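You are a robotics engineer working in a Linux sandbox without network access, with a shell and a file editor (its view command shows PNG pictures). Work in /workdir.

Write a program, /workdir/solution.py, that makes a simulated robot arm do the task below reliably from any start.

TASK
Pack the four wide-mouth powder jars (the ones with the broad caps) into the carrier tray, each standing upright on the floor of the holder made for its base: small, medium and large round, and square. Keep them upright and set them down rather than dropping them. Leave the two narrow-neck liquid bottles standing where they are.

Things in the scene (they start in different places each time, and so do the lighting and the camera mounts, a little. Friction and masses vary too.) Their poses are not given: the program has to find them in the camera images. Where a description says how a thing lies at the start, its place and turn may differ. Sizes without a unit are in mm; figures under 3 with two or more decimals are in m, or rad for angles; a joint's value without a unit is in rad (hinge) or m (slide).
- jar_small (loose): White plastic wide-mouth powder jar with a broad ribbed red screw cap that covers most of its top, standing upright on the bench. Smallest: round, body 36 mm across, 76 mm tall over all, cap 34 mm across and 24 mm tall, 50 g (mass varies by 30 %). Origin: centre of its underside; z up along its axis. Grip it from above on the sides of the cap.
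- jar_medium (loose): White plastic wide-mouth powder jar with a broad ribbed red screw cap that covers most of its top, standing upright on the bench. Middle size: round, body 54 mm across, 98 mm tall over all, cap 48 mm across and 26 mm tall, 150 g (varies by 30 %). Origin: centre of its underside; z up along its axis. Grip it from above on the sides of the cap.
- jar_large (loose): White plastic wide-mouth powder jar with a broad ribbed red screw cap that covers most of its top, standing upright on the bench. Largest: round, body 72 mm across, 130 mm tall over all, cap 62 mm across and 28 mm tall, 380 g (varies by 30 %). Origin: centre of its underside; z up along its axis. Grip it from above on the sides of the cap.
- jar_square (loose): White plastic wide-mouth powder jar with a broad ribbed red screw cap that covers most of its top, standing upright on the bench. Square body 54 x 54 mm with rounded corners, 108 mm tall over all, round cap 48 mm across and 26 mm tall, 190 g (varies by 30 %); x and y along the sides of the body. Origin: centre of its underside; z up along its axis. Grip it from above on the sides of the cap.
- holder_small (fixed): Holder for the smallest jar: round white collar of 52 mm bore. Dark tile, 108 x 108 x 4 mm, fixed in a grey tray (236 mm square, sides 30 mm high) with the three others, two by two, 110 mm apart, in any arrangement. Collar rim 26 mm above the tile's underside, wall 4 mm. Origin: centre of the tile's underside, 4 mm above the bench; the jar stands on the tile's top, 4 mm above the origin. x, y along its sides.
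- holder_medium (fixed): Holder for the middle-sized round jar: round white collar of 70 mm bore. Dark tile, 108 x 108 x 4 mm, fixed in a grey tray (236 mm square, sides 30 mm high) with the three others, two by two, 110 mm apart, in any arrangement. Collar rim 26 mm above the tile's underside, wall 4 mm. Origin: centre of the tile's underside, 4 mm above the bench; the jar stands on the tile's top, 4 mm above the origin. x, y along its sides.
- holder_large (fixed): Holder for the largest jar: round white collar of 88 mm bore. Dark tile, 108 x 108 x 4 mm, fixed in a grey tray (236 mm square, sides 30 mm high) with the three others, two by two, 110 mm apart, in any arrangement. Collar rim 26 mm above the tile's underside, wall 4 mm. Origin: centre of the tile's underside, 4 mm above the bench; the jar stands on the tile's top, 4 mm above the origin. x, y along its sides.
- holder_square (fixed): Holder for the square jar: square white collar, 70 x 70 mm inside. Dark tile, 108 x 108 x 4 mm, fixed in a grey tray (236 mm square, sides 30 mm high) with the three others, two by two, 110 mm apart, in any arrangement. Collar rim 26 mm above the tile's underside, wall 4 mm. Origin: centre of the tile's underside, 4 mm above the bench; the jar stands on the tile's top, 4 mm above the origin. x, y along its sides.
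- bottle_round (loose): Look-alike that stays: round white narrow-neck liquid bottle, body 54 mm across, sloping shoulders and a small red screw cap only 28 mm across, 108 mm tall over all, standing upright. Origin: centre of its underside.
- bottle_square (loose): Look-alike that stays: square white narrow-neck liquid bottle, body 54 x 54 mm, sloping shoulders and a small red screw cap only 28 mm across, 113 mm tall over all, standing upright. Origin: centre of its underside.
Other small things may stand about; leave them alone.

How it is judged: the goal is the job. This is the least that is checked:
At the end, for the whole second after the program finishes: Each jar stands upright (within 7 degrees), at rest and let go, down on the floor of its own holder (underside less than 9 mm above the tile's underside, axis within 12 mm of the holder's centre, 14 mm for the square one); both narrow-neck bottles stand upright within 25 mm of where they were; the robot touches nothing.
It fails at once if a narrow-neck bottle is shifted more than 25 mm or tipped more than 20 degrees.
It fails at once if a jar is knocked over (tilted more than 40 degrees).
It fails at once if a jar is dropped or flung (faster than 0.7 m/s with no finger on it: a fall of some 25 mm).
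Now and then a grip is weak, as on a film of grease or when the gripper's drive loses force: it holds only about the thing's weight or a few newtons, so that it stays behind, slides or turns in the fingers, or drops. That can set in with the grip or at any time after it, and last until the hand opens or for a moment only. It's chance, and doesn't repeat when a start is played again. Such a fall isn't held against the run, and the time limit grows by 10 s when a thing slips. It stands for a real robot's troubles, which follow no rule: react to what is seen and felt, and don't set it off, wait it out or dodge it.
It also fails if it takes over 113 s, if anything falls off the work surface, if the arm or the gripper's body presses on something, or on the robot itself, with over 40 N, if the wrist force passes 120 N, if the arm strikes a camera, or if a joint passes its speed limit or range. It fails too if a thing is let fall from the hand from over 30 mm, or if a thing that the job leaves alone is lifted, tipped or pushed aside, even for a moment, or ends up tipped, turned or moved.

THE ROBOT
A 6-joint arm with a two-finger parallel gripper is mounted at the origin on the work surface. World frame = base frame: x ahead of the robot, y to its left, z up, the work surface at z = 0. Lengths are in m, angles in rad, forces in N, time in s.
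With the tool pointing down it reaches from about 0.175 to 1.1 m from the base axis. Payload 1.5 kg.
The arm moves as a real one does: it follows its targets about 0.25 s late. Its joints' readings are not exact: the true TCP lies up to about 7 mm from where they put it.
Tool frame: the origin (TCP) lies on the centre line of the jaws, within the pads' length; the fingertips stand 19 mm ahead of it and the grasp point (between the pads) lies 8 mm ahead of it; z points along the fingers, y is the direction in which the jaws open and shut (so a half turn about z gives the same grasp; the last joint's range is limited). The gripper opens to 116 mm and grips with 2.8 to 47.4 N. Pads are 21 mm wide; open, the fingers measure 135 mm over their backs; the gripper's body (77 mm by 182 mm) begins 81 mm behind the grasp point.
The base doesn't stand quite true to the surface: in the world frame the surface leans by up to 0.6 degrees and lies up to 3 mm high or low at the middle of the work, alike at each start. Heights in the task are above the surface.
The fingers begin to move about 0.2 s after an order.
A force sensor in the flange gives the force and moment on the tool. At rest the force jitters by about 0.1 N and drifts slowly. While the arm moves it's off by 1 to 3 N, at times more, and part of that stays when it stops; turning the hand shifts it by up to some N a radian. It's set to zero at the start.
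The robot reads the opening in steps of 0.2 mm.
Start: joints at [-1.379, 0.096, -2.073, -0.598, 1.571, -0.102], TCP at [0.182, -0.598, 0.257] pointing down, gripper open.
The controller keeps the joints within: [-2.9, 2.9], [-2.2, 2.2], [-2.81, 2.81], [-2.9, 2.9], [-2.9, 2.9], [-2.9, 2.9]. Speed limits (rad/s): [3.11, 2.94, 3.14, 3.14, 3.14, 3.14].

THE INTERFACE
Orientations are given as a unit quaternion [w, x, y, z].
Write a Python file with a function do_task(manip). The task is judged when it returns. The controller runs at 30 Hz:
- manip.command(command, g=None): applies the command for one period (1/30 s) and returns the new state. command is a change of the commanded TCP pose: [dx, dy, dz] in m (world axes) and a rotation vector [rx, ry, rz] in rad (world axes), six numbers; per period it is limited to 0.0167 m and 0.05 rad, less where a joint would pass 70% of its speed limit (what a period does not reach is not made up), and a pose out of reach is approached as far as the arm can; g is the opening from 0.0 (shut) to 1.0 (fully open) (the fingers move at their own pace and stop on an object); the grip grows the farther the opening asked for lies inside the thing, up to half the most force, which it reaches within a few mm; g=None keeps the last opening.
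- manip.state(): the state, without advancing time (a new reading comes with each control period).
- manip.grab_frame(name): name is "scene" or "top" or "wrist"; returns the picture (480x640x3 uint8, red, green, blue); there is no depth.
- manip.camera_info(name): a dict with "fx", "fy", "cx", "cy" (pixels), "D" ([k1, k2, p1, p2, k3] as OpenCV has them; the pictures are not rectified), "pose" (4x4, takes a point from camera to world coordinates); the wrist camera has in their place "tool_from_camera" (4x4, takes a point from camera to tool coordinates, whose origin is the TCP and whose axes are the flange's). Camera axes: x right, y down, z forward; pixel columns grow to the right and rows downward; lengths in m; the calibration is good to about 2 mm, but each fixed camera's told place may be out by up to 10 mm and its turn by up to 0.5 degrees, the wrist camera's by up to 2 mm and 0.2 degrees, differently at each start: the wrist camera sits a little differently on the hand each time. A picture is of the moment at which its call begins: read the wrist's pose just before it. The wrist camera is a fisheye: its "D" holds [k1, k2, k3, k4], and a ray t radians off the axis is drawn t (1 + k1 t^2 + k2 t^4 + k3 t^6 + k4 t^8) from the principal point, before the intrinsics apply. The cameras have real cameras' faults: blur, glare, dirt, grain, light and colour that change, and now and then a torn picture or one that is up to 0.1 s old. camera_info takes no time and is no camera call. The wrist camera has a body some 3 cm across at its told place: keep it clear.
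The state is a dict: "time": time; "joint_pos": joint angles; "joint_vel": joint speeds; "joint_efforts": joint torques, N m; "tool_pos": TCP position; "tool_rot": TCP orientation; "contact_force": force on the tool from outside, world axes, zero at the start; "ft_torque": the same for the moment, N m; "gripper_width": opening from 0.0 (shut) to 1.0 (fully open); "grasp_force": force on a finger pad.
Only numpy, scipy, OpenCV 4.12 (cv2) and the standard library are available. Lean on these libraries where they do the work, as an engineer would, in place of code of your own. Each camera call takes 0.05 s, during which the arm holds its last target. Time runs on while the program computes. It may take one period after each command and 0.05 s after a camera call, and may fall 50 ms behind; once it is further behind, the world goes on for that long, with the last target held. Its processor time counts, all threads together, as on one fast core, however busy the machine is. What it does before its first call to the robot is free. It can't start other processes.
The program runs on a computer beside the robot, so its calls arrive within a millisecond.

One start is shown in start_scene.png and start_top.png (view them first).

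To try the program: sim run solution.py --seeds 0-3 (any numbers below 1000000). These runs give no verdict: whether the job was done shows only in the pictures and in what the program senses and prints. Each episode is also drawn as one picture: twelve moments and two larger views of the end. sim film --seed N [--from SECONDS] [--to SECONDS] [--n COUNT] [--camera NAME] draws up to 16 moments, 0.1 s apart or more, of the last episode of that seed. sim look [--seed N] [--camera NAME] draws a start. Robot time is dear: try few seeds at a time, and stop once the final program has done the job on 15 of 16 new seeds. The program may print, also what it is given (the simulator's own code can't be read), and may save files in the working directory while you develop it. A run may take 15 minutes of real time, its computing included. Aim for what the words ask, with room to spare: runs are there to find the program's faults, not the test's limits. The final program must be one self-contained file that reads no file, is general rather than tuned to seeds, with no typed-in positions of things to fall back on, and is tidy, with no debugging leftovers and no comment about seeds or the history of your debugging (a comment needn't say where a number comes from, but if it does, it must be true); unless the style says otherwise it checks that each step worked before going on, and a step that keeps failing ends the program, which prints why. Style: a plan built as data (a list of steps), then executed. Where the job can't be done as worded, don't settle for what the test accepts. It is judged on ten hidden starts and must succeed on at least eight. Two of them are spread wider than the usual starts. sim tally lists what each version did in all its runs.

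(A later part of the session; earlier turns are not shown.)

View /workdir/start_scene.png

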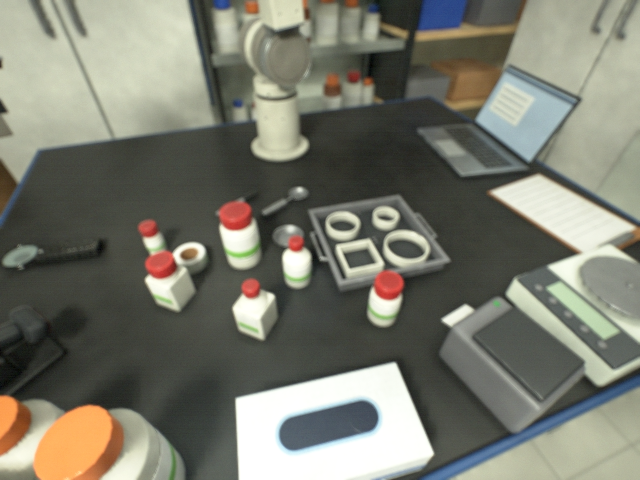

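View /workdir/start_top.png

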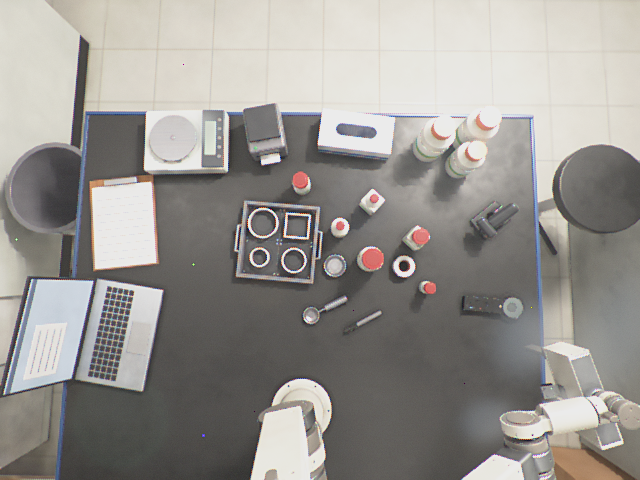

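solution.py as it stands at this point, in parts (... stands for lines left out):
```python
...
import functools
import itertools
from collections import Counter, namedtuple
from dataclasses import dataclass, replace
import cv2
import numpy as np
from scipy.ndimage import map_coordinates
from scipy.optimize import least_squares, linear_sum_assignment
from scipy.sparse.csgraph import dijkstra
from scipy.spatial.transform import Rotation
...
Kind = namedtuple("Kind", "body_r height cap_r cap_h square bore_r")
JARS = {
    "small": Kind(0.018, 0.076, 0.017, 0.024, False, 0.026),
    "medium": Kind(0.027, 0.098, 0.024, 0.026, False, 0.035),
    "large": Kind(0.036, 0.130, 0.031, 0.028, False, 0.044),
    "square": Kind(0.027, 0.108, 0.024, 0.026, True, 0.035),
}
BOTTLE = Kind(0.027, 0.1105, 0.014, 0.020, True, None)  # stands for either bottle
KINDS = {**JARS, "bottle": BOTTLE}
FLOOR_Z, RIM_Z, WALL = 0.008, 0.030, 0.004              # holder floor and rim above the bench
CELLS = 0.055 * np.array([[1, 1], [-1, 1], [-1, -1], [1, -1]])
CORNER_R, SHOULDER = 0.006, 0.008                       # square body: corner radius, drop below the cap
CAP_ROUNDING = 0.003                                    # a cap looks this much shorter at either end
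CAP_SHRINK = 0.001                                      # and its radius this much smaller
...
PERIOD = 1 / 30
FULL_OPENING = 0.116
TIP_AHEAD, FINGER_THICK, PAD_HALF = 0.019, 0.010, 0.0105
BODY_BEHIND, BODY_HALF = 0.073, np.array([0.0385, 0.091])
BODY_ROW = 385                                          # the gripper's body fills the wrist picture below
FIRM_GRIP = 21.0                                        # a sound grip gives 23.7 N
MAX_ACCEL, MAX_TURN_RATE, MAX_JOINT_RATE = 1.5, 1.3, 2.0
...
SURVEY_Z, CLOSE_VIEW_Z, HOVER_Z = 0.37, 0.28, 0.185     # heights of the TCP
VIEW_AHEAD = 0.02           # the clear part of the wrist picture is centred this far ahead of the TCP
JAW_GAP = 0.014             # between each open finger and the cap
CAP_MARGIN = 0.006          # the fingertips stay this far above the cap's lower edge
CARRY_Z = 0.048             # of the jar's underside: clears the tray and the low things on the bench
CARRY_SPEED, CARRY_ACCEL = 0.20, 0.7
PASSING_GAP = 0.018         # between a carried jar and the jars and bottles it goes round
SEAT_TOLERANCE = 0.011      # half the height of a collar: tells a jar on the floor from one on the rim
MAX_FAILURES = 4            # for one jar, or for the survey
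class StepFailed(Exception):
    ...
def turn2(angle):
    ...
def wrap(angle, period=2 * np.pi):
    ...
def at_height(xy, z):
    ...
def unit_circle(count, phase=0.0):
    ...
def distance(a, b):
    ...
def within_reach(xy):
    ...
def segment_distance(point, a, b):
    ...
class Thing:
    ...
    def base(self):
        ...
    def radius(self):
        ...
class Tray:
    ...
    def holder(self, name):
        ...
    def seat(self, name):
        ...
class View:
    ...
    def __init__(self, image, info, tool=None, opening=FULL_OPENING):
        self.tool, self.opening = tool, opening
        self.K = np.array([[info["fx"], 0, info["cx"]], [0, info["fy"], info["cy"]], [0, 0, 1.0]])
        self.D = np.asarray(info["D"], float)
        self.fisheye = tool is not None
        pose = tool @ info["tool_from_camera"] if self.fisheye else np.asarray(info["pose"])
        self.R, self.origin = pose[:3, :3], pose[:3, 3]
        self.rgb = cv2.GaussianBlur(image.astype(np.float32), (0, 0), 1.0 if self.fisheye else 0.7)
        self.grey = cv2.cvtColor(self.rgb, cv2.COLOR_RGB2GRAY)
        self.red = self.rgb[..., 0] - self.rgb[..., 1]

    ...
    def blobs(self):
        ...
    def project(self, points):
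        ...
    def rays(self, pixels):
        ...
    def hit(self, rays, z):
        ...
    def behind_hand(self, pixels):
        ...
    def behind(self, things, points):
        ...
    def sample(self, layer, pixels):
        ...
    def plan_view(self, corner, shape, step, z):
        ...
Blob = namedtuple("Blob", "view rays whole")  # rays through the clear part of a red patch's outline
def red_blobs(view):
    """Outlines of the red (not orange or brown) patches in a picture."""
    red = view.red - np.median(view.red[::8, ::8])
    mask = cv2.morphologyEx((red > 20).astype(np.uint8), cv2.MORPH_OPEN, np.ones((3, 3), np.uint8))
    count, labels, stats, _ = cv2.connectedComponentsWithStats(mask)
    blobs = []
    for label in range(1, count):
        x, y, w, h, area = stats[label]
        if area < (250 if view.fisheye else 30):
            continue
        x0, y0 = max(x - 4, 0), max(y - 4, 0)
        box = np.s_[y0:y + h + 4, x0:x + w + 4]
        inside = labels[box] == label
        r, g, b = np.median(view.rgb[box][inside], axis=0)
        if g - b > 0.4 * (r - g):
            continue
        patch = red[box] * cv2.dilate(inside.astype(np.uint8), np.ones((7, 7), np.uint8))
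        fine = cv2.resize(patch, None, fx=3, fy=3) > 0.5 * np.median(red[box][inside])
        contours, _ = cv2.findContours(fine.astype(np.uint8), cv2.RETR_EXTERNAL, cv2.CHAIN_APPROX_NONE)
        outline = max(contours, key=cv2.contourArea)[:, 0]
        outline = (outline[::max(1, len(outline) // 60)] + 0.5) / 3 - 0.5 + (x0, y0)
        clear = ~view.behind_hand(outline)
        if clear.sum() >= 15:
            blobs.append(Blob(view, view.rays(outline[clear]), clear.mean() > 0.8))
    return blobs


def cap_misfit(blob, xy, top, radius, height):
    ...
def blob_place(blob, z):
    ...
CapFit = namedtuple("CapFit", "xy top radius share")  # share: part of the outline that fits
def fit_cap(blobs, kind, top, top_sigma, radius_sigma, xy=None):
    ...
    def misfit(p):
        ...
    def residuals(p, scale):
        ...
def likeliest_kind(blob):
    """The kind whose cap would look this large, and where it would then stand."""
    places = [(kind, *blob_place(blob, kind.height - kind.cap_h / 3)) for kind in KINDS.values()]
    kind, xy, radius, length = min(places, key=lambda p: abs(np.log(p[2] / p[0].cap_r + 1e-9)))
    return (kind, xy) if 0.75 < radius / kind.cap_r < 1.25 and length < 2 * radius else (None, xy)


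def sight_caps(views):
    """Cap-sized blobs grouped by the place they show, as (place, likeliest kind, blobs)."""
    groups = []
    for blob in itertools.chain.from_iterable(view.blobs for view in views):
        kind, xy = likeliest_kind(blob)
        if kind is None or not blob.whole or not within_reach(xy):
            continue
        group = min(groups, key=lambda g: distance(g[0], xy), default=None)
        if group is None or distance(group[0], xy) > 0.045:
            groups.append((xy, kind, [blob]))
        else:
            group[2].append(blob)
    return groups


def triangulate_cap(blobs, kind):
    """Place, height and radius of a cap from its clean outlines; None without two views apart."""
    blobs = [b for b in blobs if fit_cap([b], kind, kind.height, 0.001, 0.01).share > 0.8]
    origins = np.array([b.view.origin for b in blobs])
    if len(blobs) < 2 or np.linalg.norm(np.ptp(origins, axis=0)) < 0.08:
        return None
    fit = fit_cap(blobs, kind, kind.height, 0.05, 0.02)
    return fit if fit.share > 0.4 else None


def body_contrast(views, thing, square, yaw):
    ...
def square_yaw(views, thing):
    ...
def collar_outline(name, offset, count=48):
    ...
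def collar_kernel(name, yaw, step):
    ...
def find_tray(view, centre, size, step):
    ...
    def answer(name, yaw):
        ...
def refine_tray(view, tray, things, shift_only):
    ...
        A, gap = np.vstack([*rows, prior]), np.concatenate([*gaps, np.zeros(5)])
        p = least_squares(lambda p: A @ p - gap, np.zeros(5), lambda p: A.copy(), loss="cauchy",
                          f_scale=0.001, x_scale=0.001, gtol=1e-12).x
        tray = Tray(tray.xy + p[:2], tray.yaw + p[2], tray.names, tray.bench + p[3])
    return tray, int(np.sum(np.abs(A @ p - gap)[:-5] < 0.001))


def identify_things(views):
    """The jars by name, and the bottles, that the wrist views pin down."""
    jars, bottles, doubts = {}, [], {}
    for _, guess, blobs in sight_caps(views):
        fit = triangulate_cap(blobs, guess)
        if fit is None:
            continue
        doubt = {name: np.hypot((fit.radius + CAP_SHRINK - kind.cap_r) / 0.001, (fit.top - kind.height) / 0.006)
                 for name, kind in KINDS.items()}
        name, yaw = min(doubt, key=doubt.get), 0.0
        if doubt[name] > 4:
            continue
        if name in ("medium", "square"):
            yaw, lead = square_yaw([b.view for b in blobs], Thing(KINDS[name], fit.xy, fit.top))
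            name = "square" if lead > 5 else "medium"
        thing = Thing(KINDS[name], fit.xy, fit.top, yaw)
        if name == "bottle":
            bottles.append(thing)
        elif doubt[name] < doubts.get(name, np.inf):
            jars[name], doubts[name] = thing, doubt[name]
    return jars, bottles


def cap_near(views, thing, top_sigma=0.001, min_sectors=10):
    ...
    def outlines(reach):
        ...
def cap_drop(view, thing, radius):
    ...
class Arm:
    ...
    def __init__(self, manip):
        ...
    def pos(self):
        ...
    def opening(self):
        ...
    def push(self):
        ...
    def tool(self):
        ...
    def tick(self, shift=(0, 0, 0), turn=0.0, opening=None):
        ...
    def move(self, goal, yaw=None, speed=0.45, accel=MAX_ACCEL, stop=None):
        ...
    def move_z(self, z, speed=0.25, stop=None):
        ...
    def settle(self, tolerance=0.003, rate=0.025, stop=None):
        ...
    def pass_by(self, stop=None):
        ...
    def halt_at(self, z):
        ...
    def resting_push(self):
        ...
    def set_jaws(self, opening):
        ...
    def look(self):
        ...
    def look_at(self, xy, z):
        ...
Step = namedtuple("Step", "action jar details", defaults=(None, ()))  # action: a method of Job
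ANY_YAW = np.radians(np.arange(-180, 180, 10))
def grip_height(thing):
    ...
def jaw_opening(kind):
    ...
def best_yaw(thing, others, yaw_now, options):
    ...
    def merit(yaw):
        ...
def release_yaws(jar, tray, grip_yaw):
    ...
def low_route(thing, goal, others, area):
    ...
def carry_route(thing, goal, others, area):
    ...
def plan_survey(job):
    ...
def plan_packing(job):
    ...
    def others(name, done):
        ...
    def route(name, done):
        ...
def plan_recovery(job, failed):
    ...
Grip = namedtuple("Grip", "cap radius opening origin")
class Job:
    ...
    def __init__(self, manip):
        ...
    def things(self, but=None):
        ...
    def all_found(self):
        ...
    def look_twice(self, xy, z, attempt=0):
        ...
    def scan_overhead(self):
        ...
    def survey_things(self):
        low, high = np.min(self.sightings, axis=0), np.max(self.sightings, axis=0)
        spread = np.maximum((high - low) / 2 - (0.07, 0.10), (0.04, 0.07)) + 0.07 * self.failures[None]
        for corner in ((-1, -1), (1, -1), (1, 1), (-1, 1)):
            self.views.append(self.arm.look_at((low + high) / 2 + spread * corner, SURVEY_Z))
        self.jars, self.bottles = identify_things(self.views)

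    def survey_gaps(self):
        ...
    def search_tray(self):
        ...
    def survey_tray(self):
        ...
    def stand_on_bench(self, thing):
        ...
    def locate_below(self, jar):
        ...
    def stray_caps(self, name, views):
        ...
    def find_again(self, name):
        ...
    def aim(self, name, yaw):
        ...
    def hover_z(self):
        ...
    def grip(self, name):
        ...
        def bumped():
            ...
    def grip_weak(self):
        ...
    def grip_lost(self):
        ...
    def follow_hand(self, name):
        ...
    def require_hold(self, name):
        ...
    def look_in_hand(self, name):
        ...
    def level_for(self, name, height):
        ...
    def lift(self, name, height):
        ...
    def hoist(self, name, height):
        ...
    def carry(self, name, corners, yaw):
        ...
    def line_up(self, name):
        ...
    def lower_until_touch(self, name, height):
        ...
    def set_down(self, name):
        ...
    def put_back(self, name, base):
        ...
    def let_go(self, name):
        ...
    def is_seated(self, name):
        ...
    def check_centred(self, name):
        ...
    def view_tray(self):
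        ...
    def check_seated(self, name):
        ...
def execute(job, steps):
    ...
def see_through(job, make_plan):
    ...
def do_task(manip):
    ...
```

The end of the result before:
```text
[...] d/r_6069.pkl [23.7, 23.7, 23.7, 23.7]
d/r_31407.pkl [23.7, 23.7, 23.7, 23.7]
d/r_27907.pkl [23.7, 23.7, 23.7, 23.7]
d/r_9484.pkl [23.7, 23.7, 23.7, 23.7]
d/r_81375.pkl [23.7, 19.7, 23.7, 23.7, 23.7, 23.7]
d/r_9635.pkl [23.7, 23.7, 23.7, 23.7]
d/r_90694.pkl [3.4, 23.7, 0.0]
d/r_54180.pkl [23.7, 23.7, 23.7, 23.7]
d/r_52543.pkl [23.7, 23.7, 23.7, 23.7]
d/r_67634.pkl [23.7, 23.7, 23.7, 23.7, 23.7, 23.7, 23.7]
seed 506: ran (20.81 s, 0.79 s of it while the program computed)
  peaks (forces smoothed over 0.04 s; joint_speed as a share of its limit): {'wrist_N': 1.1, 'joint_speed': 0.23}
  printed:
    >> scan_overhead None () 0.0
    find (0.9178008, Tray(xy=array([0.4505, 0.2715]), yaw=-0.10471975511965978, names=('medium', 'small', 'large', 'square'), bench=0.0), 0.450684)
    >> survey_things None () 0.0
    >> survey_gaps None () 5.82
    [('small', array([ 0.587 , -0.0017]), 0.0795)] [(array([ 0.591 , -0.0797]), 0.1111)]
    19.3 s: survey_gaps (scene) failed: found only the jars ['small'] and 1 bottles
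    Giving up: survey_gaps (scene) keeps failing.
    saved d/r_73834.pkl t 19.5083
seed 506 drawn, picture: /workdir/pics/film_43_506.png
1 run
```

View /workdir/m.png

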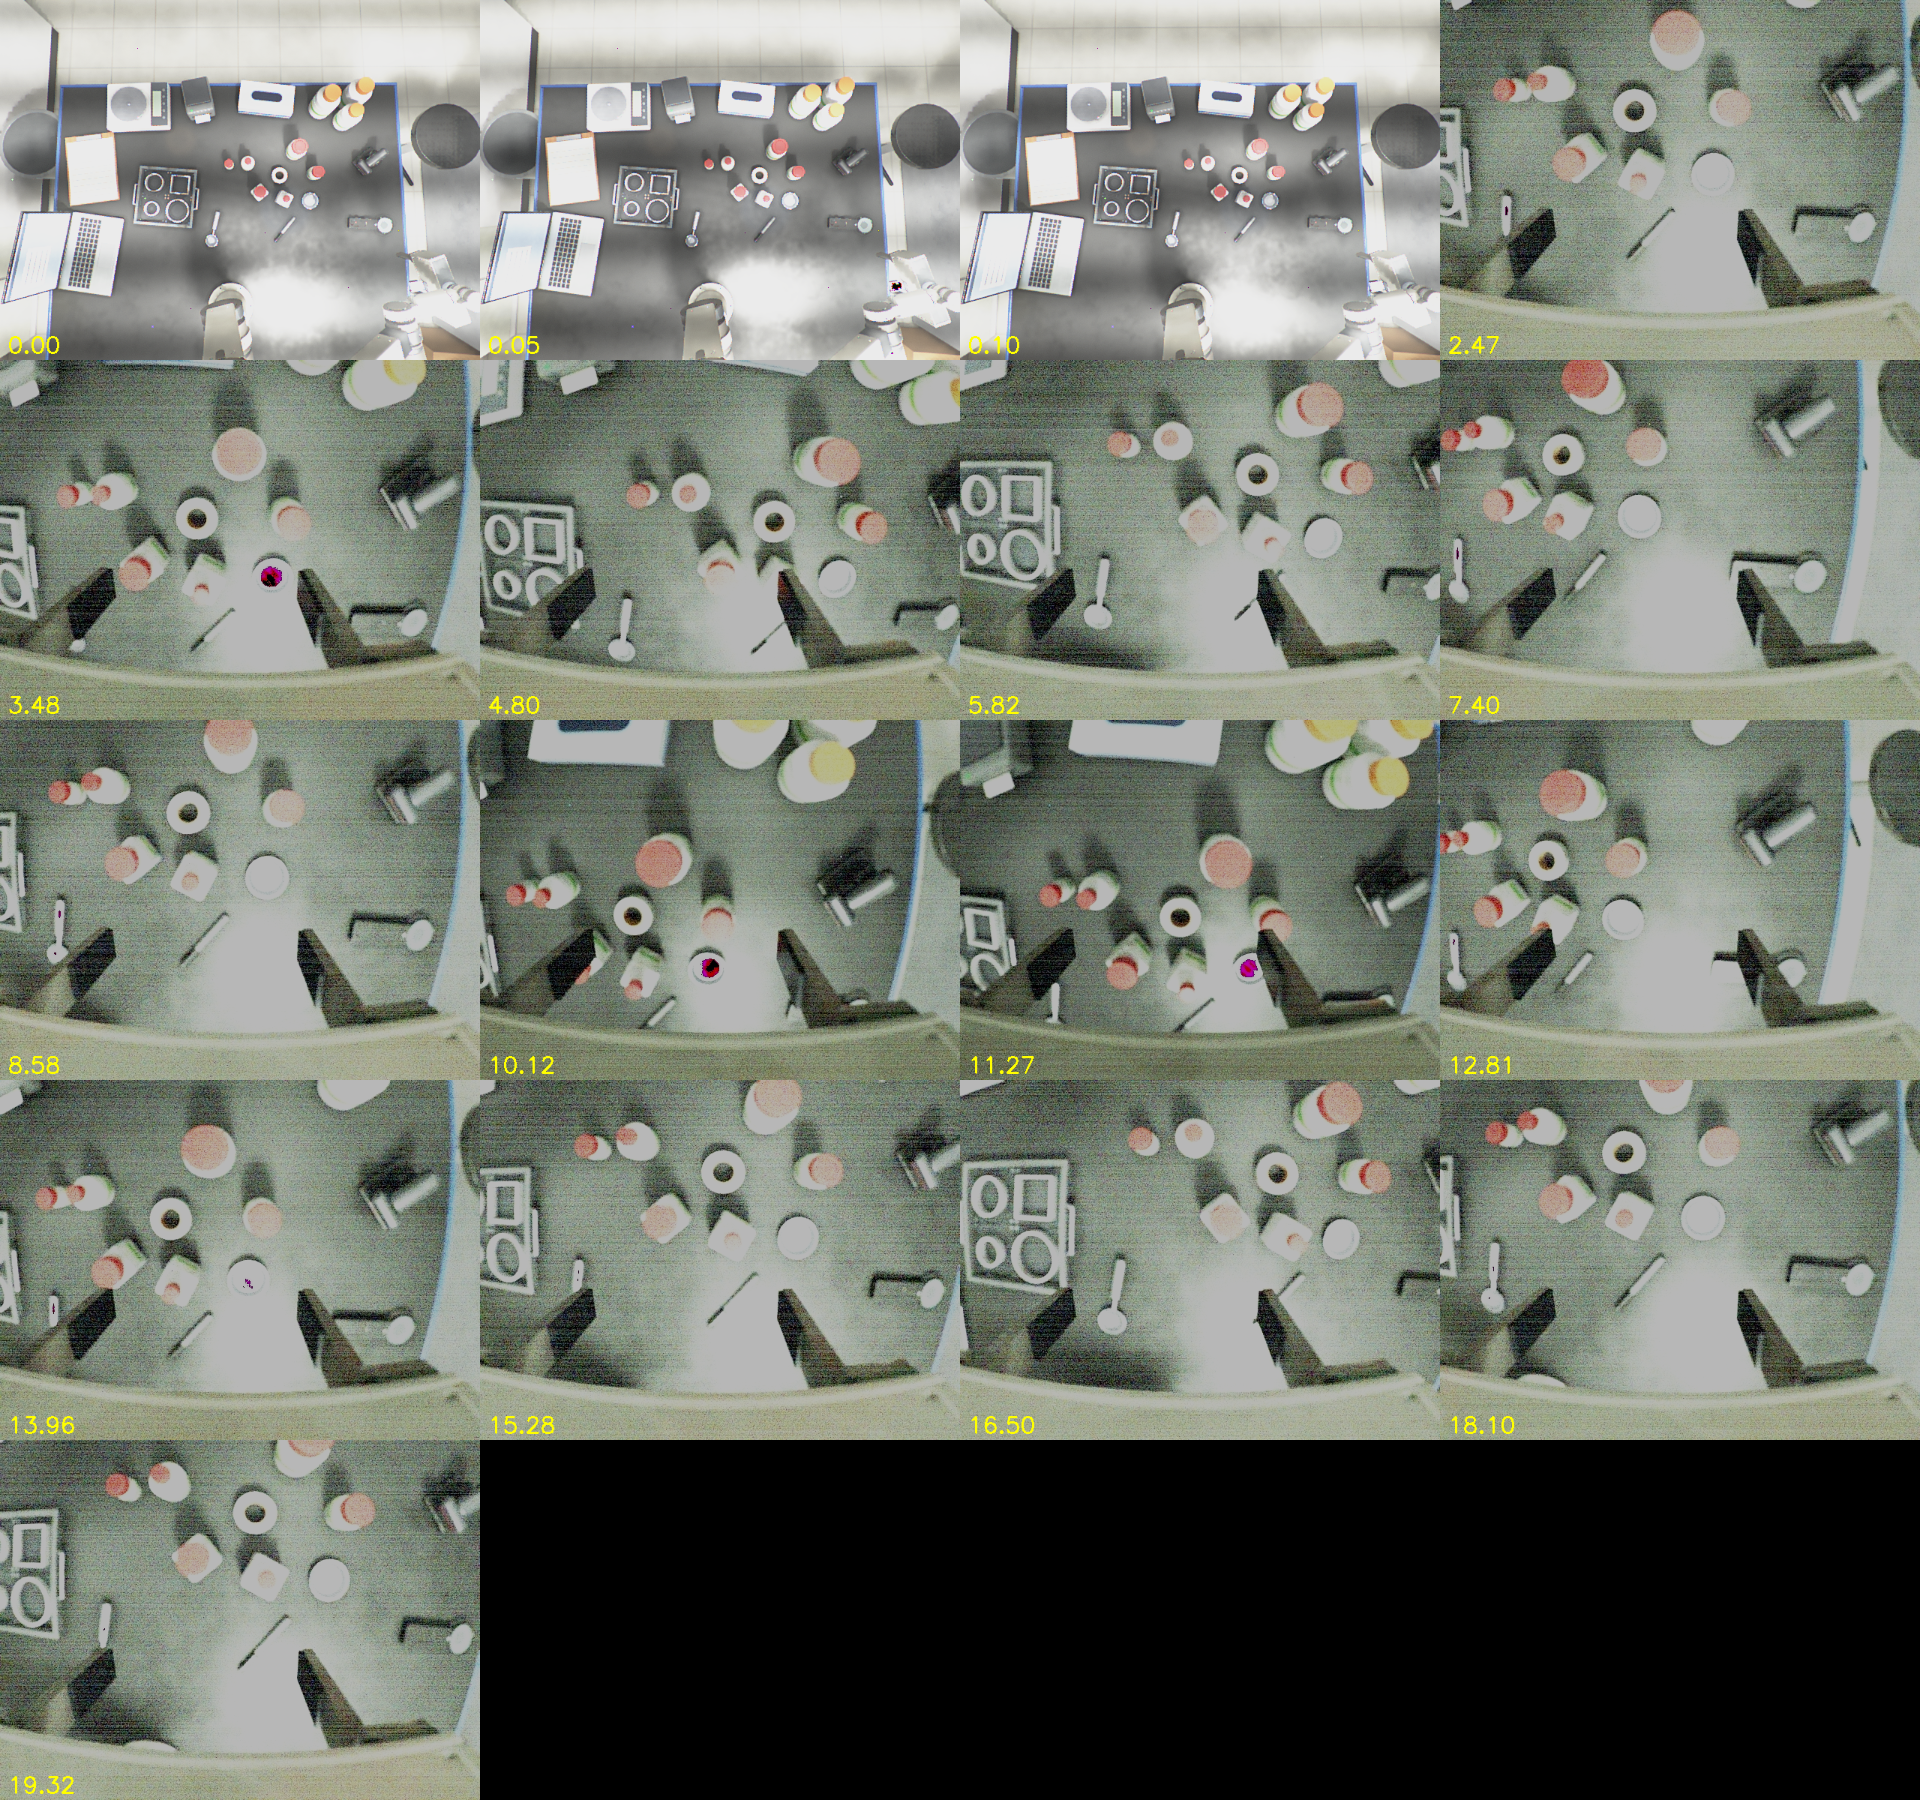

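```bash
cd /workdir; cp src.py src_old.py; python3 - <<'E'
s=open('src.py').read()
def rep(x,y):
    global s
    assert s.count(x)==1,(s.count(x),x)
    s=s.replace(x,y)
rep('''        self.red = self.rgb[..., 0] - self.rgb[..., 1]
''','''        red = self.rgb @ np.float32([1, -0.5, -0.5])
        self.red = cv2.GaussianBlur(red, (0, 0), 1.5) if self.fisheye else red
        self.red -= max(np.median(red[::8, ::8]), 0)
''')
i=s.index('    """Outlines of the red (not'); j=s.index("        contours, _ =")
s=s[:i]+'''    """Outlines of the red (not orange or brown) patches in a picture, however pale glare makes them."""
    faintest = 10 if view.fisheye else 20
    mask = cv2.morphologyEx((view.red > faintest).astype(np.uint8), cv2.MORPH_OPEN, np.ones((3, 3), np.uint8))
    count, labels, stats, _ = cv2.connectedComponentsWithStats(mask)
    blobs = []
    for label in range(1, count):
        x, y, w, h, area = stats[label]
        if area < (250 if view.fisheye else 30):
            continue
        x0, y0 = max(x - 4, 0), max(y - 4, 0)
        box = np.s_[y0:y + h + 4, x0:x + w + 4]
        inside = labels[box] == label
        patch = view.red[box] * cv2.dilate(inside.astype(np.uint8), np.ones((7, 7), np.uint8))
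        core = patch > 0.4 * np.percentile(patch[inside], 80)
        r, g, b = np.median(view.rgb[box][core], axis=0)
        if g - b > 0.4 * (r - g) + (HUE if view.fisheye else 0):
            continue
        # The outline runs at half the redness found near by.
        typical = np.median(patch[core])
        near_by = np.clip(cv2.dilate(patch, np.ones((11, 11), np.uint8)), LOW * typical, typical)
        fine = cv2.resize(patch - 0.5 * near_by, None, fx=3, fy=3) > 0
'''+s[j:]
s+="\nHUE=15;LOW=0.5\n"
open('src.py','w').write(s)
E
cat > t8.py <<'E'
import pickle,glob,sys,cv2,numpy as np
np.set_printoptions(precision=4,suppress=True,legacy='1.25',linewidth=200)
def load(f,**k):
    g={'log':lambda *a:None,'__name__':'__main__'}; exec(open(f).read(),g); g.update(k); return g
from scipy.spatial.transform import Rotation
def T(s):
    q=s['tool_rot'];M=np.eye(4);M[:3,:3]=Rotation.from_quat([*q[1:],q[0]]).as_matrix();M[:3,3]=s['tool_pos'];return M
if __name__=='__main__':
  DS={f:pickle.load(open(f,'rb')) for f in sorted(glob.glob('d/r_*'))}
  for nm,g in [('old',load('src_old.py')),('new',load('src.py')),('low1',load('src.py',LOW=1)),('low.3',load('src.py',LOW=.3))]:
    out=[];R=[];
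    for f,D in DS.items():
        W=[x for x in D['fr'] if x[0]=='wrist' and x[1]['tool_pos'][2]>0.35]
        V=[g['View'](x[2],D['info']['wrist'],T(x[1])) for x in W]
        G=g['sight_caps'](V)
        n=sum(g['fit_cap']([b],k,k.height,.001,.01).share>.8 for _,k,bl in G for b in bl)
        j,b=g['identify_things'](V[:4]);j2,b2=g['identify_things'](V)
        out.append(f"{n}:{len(j)+len(b)}/{len(j2)+len(b2)}")
        for _,k,bl in G:
            fit=g['triangulate_cap'](bl,k)
            if fit:
                t=[t for t in [*j2.values(),*b2] if np.linalg.norm(t.xy-fit.xy)<.001]
                if t: R.append((fit.radius-t[0].kind.cap_r,fit.top-t[0].kind.height))
        if nm=='new' and f=='d/r_73834.pkl':
            ims=[x[2][...,::-1].copy() for x in W]
            for v,im in zip(V,ims):
                for b in v.blobs:
                    for p in v.project(v.origin+b.rays): cv2.circle(im,tuple(np.int32(p)),1,(0,0,0) if b.whole else (255,0,0),-1)
            cv2.imwrite('m.png',np.vstack([np.hstack(ims[i:i+3]) for i in (0,3,6)]))
            print({n:(t.xy,round(t.top,3),round(t.yaw,2)) for n,t in j2.items()},[t.xy for t in b2])
    print(nm,' '.join(out),np.mean(R,0),np.std(R,0))
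E
python3 t8.py
```

View /workdir/m.png

```text
old 21:6/6 17:6/6 18:6/6 27:5/6 21:6/6 21:5/6 18:6/6 19:3/6 20:6/6 23:6/6 23:6/6 24:5/6 26:5/6 17:6/6 18:6/6 16:1/2 22:6/6 23:6/6 21:6/6 24:5/6 [-0.0006  0.002 ] [0.0005 0.0024]
{'large': (array([ 0.6432, -0.2835]), 0.14, 0.0), 'small': (array([ 0.587 , -0.0018]), 0.079, 0.0), 'medium': (array([ 0.5428, -0.3624]), 0.1, -0.28)} [array([ 0.5901, -0.0797])]
new 24:6/6 17:5/5 18:6/6 28:6/6 21:6/6 21:5/6 18:6/6 23:4/6 21:6/6 23:6/6 24:6/6 24:5/6 26:5/6 21:6/6 22:6/6 33:4/4 21:5/5 25:6/6 21:6/6 25:5/6 [-0.0007  0.0019] [0.0006 0.0025]
low1 24:6/6 16:5/5 17:6/6 27:5/6 21:6/6 21:5/6 18:6/6 22:3/6 21:6/6 23:6/6 24:6/6 24:5/6 26:5/6 20:6/6 22:6/6 33:4/4 21:5/5 25:6/6 21:6/6 25:5/6 [-0.0007  0.0019] [0.0006 0.0025]
low.3 24:6/6 17:5/5 18:6/6 28:6/6 21:6/6 21:5/6 18:6/6 23:4/6 21:6/6 23:6/6 24:6/6 24:5/6 26:5/6 20:6/6 22:6/6 33:4/4 21:5/5 25:6/6 21:6/6 25:5/6 [-0.0007  0.0019] [0.0006 0.0025]
```

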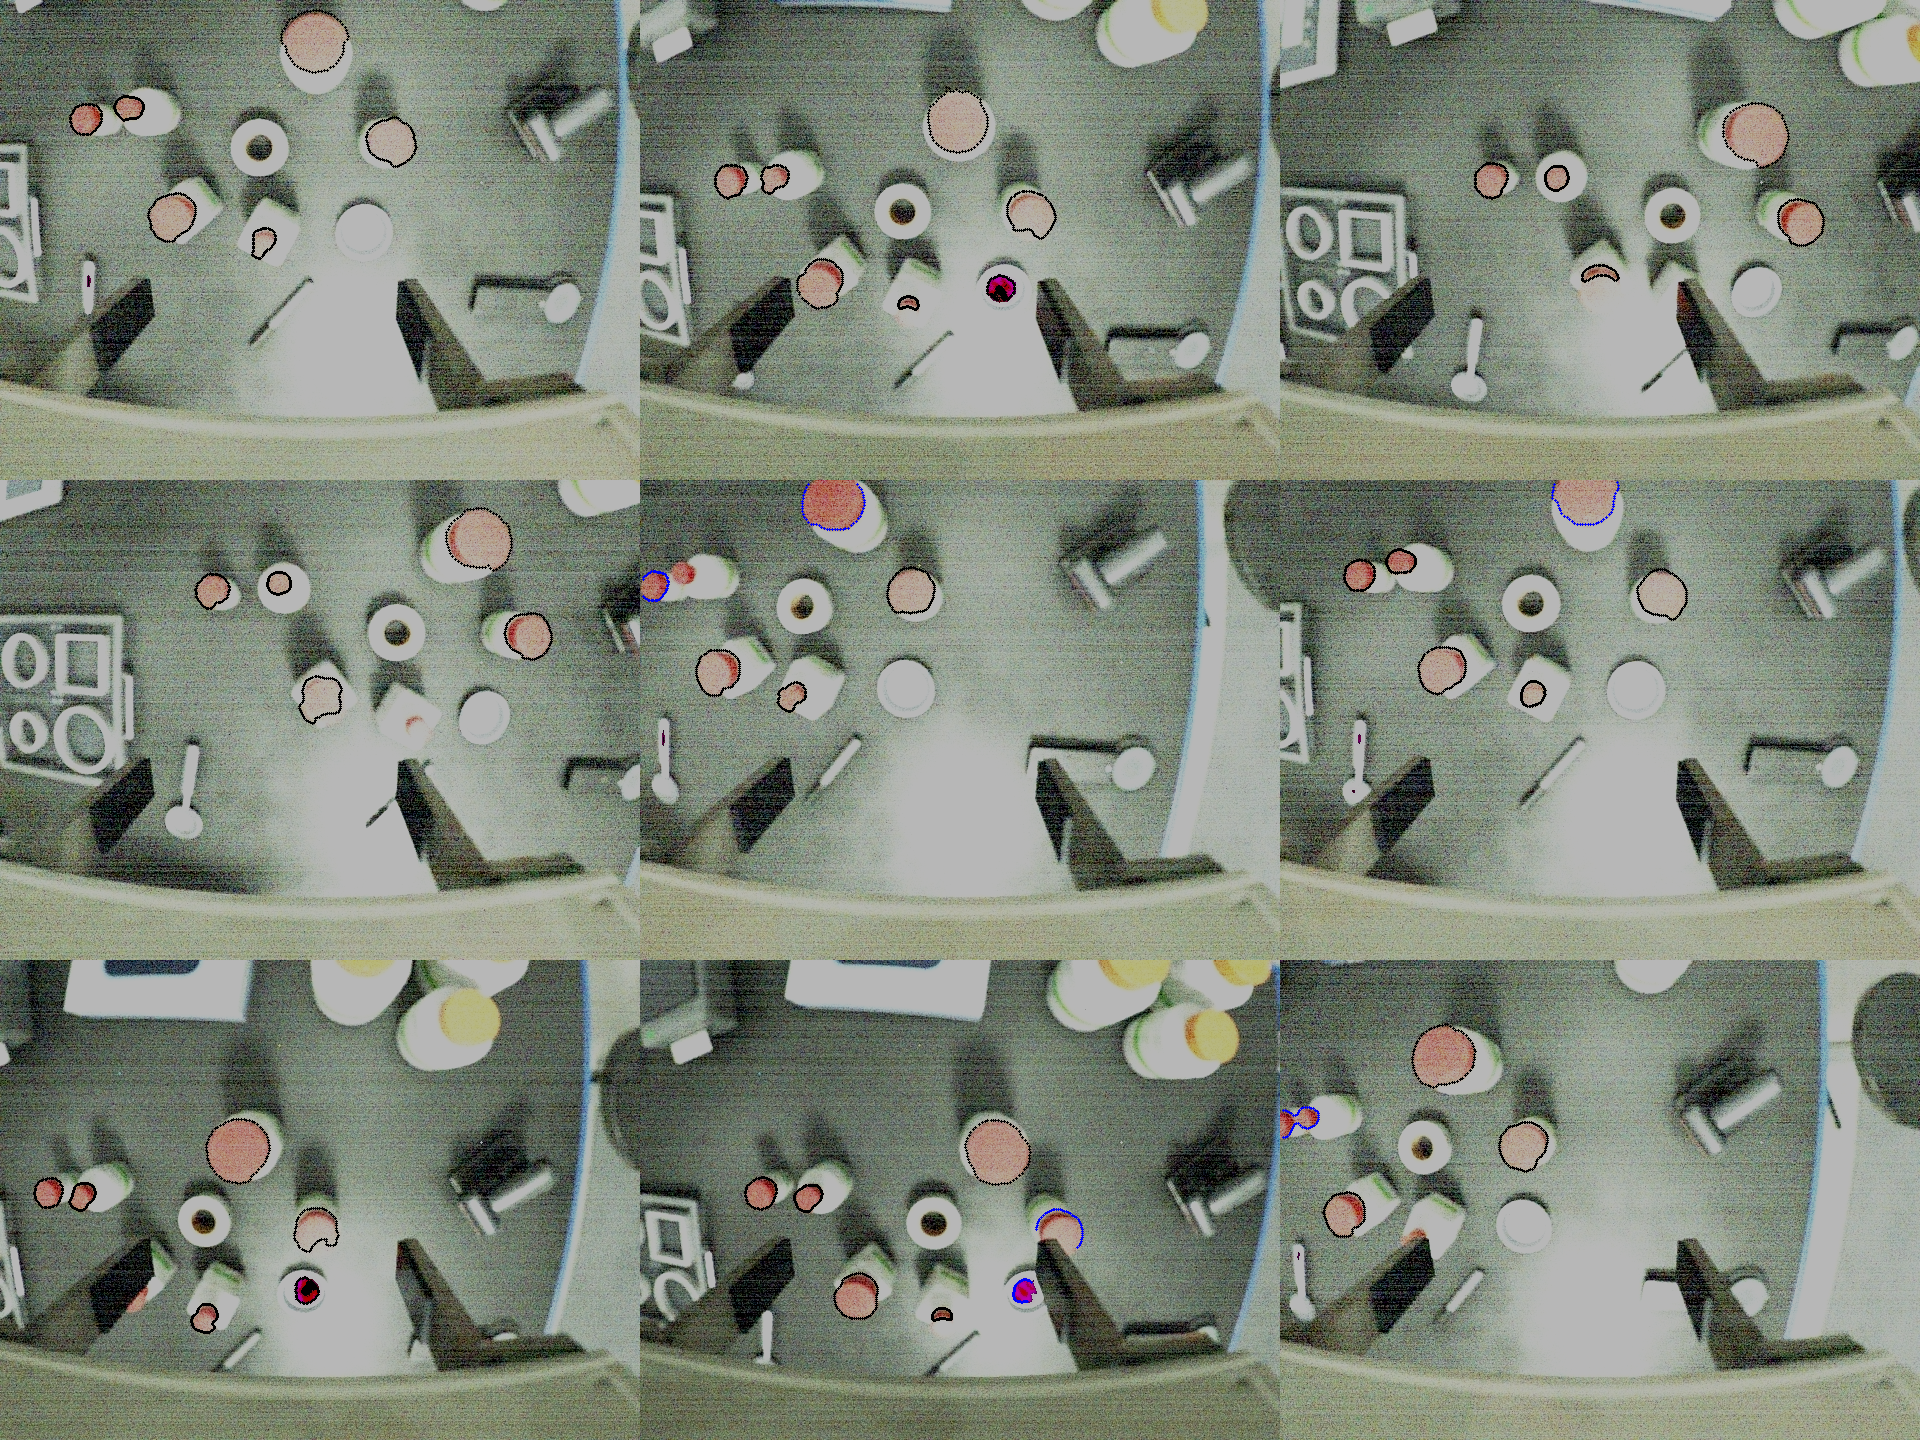

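```bash
cd /workdir; cat > t9.py <<'E'
from t8 import *
fs=sorted(glob.glob('d/r_*'))
g=load('src.py',log=print);rows=[]
for f in (fs[1],fs[16],'d/r_73834.pkl'):
    D=pickle.load(open(f,'rb'));print(f)
    W=[x for x in D['fr'] if x[0]=='wrist' and x[1]['tool_pos'][2]>0.35]
    V=[g['View'](x[2],D['info']['wrist'],T(x[1])) for x in W]
    for xy,k,bl in g['sight_caps'](V):
        ff=[g['fit_cap']([b],k,k.height,.001,.01) for b in bl]
        print(xy,k.cap_r,[(V.index(b.view),round(a.share,2),round(a.radius*1000,1)) for a,b in zip(ff,bl)],g['triangulate_cap'](bl,k))
    g['identify_things'](V)
    ims=[x[2][...,::-1].copy() for x in W[:4]]
    for v,im in zip(V,ims):
        for b in v.blobs:
            for p in v.project(v.origin+b.rays): cv2.circle(im,tuple(np.int32(p)),1,(0,255,0) if b.whole else (255,0,0),-1)
    rows.append(np.hstack([cv2.resize(i,(480,360)) for i in ims]))
cv2.imwrite('m.png',np.vstack(rows[:2]))
E
python3 t9.py
```

View /workdir/m.png

```text
d/r_22976.pkl
[ 0.5386 -0.2017] 0.031 [(0, 0.98, 29.7), (1, 1.0, 30.5), (2, 1.0, 29.8), (3, 1.0, 29.9)] CapFit(xy=array([ 0.5381, -0.2031]), top=0.1332842233153943, radius=0.02977581244251869, share=0.6823529411764706)
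[ 0.5614 -0.106 ] 0.017 [(0, 1.0, 16.8), (1, 1.0, 17.1), (2, 1.0, 16.5), (3, 1.0, 16.5)] CapFit(xy=array([ 0.5597, -0.1042]), top=0.07724761213310159, radius=0.017056540731428073, share=0.6743295019157088)
[ 0.43   -0.0437] 0.014 [(0, 0.97, 14.2), (2, 1.0, 14.0), (3, 1.0, 13.3)] CapFit(xy=array([ 0.4269, -0.0402]), top=0.1094887607884446, radius=0.013936133405667503, share=0.7201834862385321)
[ 0.6679 -0.133 ] 0.014 [(1, 1.0, 13.6), (2, 1.0, 12.9)] CapFit(xy=array([ 0.6671, -0.1336]), top=0.11445786933558433, radius=0.013523201666444199, share=0.777027027027027)
[ 0.615  -0.3558] 0.024 [(1, 1.0, 24.0), (2, 0.98, 23.4), (3, 0.87, 24.1)] CapFit(xy=array([ 0.6142, -0.3568]), top=0.10771550249768497, radius=0.023360958930379892, share=0.7105263157894737)
[ 0.3713 -0.4165] 0.014 [(2, 0.35, 15.3), (3, 0.87, 23.4)] None
lead 22.375164 0.10771550249768497
d/r_81375.pkl
[ 0.6838 -0.1095] 0.014 [(0, 1.0, 13.4), (1, 1.0, 13.2), (2, 1.0, 13.2), (3, 1.0, 12.5)] CapFit(xy=array([ 0.6829, -0.1078]), top=0.1107683163918235, radius=0.013295953228588956, share=0.8888888888888888)
[ 0.64  -0.215] 0.014 [(0, 0.62, 16.3), (2, 0.61, 16.7), (3, 0.59, 17.0)] None
[ 0.6291 -0.3911] 0.014 [(0, 1.0, 12.4), (1, 1.0, 12.8), (2, 1.0, 14.0), (3, 0.99, 14.1)] CapFit(xy=array([ 0.6268, -0.3915]), top=0.11196782729670782, radius=0.01383054550198521, share=0.754325259515571)
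[ 0.5922 -0.1195] 0.024 [(0, 1.0, 22.9), (1, 1.0, 22.8), (2, 1.0, 22.8), (3, 1.0, 22.9)] CapFit(xy=array([ 0.5904, -0.1157]), top=0.1016992264824345, radius=0.023288175064140697, share=0.8102766798418972)
[ 0.5432 -0.3086] 0.024 [(0, 0.86, 23.2), (1, 1.0, 23.5), (2, 0.96, 24.0), (3, 1.0, 24.0)] CapFit(xy=array([ 0.5437, -0.309 ]), top=0.10876994739622498, radius=0.023027995541456438, share=0.8875968992248062)
[0.4953 0.0089] 0.031 [(0, 0.79, 30.7), (2, 0.92, 30.3), (3, 1.0, 30.2), (4, 0.59, 30.9)] None
[ 0.4934 -0.0935] 0.017 [(0, 1.0, 17.1), (1, 0.73, 16.8), (2, 1.0, 16.8), (3, 1.0, 16.7)] CapFit(xy=array([ 0.4918, -0.0926]), top=0.07859247476708855, radius=0.0168023641634794, share=0.8232323232323232)
lead -12.236919 0.1016992264824345
lead 24.96004 0.10876994739622498
d/r_73834.pkl
[ 0.6461 -0.2821] 0.031 [(0, 0.82, 29.9), (1, 0.82, 29.2), (2, 0.79, 32.6), (3, 0.82, 32.5), (6, 0.87, 30.9), (7, 0.84, 31.2), (8, 0.74, 30.9), (9, 0.93, 30.0), (11, 0.76, 32.4)] CapFit(xy=array([ 0.6432, -0.2835]), top=0.14008493393208096, radius=0.029214293080369783, share=0.6657681940700808)
[ 0.5912 -0.0813] 0.014 [(0, 0.86, 13.4), (1, 0.73, 13.6), (2, 1.0, 11.7), (3, 1.0, 11.1), (5, 0.78, 13.2), (6, 0.61, 15.1), (7, 0.77, 13.6), (9, 0.78, 13.4), (10, 0.78, 12.4), (11, 0.97, 11.4), (12, 0.84, 14.4), (13, 1.0, 12.6)] CapFit(xy=array([ 0.5901, -0.0797]), top=0.11273456641189393, radius=0.01240422885916602, share=0.7251184834123223)
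[ 0.5868 -0.0014] 0.017 [(0, 0.96, 18.5), (1, 0.93, 19.1), (2, 0.79, 18.5), (3, 0.73, 17.3), (5, 0.98, 18.0), (6, 0.92, 18.9), (7, 0.94, 18.3), (9, 0.93, 19.1), (10, 0.87, 17.5), (11, 0.76, 17.0), (12, 0.89, 18.0), (13, 0.9, 17.6)] CapFit(xy=array([ 0.587 , -0.0018]), top=0.07911545221590544, radius=0.018283980494048564, share=0.8776859504132232)
[ 0.5448 -0.3641] 0.024 [(0, 0.81, 24.9), (1, 0.7, 24.6), (2, 0.83, 26.2), (3, 0.88, 26.1), (4, 0.86, 23.8), (5, 0.75, 24.3), (6, 0.75, 23.9), (8, 0.84, 25.1), (9, 0.87, 25.3), (10, 0.8, 25.2), (11, 0.85, 26.2), (12, 0.78, 23.8), (13, 0.81, 25.5)] CapFit(xy=array([ 0.5428, -0.3624]), top=0.1002855348091388, radius=0.025278207172302468, share=0.6644518272425249)
[ 0.4675 -0.1207] 0.024 [(0, 0.72, 25.6), (1, 0.74, 26.7), (3, 0.46, 22.5), (4, 0.8, 26.8), (5, 0.78, 25.2), (7, 0.78, 26.1), (8, 0.77, 27.0), (10, 0.58, 23.5), (11, 0.84, 21.3), (12, 0.72, 24.8), (13, 0.67, 23.0)] None
[ 0.4377 -0.2275] 0.014 [(0, 0.74, 11.6), (4, 0.72, 14.4), (5, 1.0, 12.0), (6, 0.62, 15.7), (9, 0.51, 15.3), (11, 0.53, 11.8), (12, 0.99, 11.9)] None
[ 0.4676 -0.3311] 0.014 [(1, 0.55, 13.2), (6, 0.68, 12.7)] None
[ 0.543  -0.2272] 0.014 [(9, 0.62, 14.0)] None
lead -8.717228 0.1002855348091388
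```

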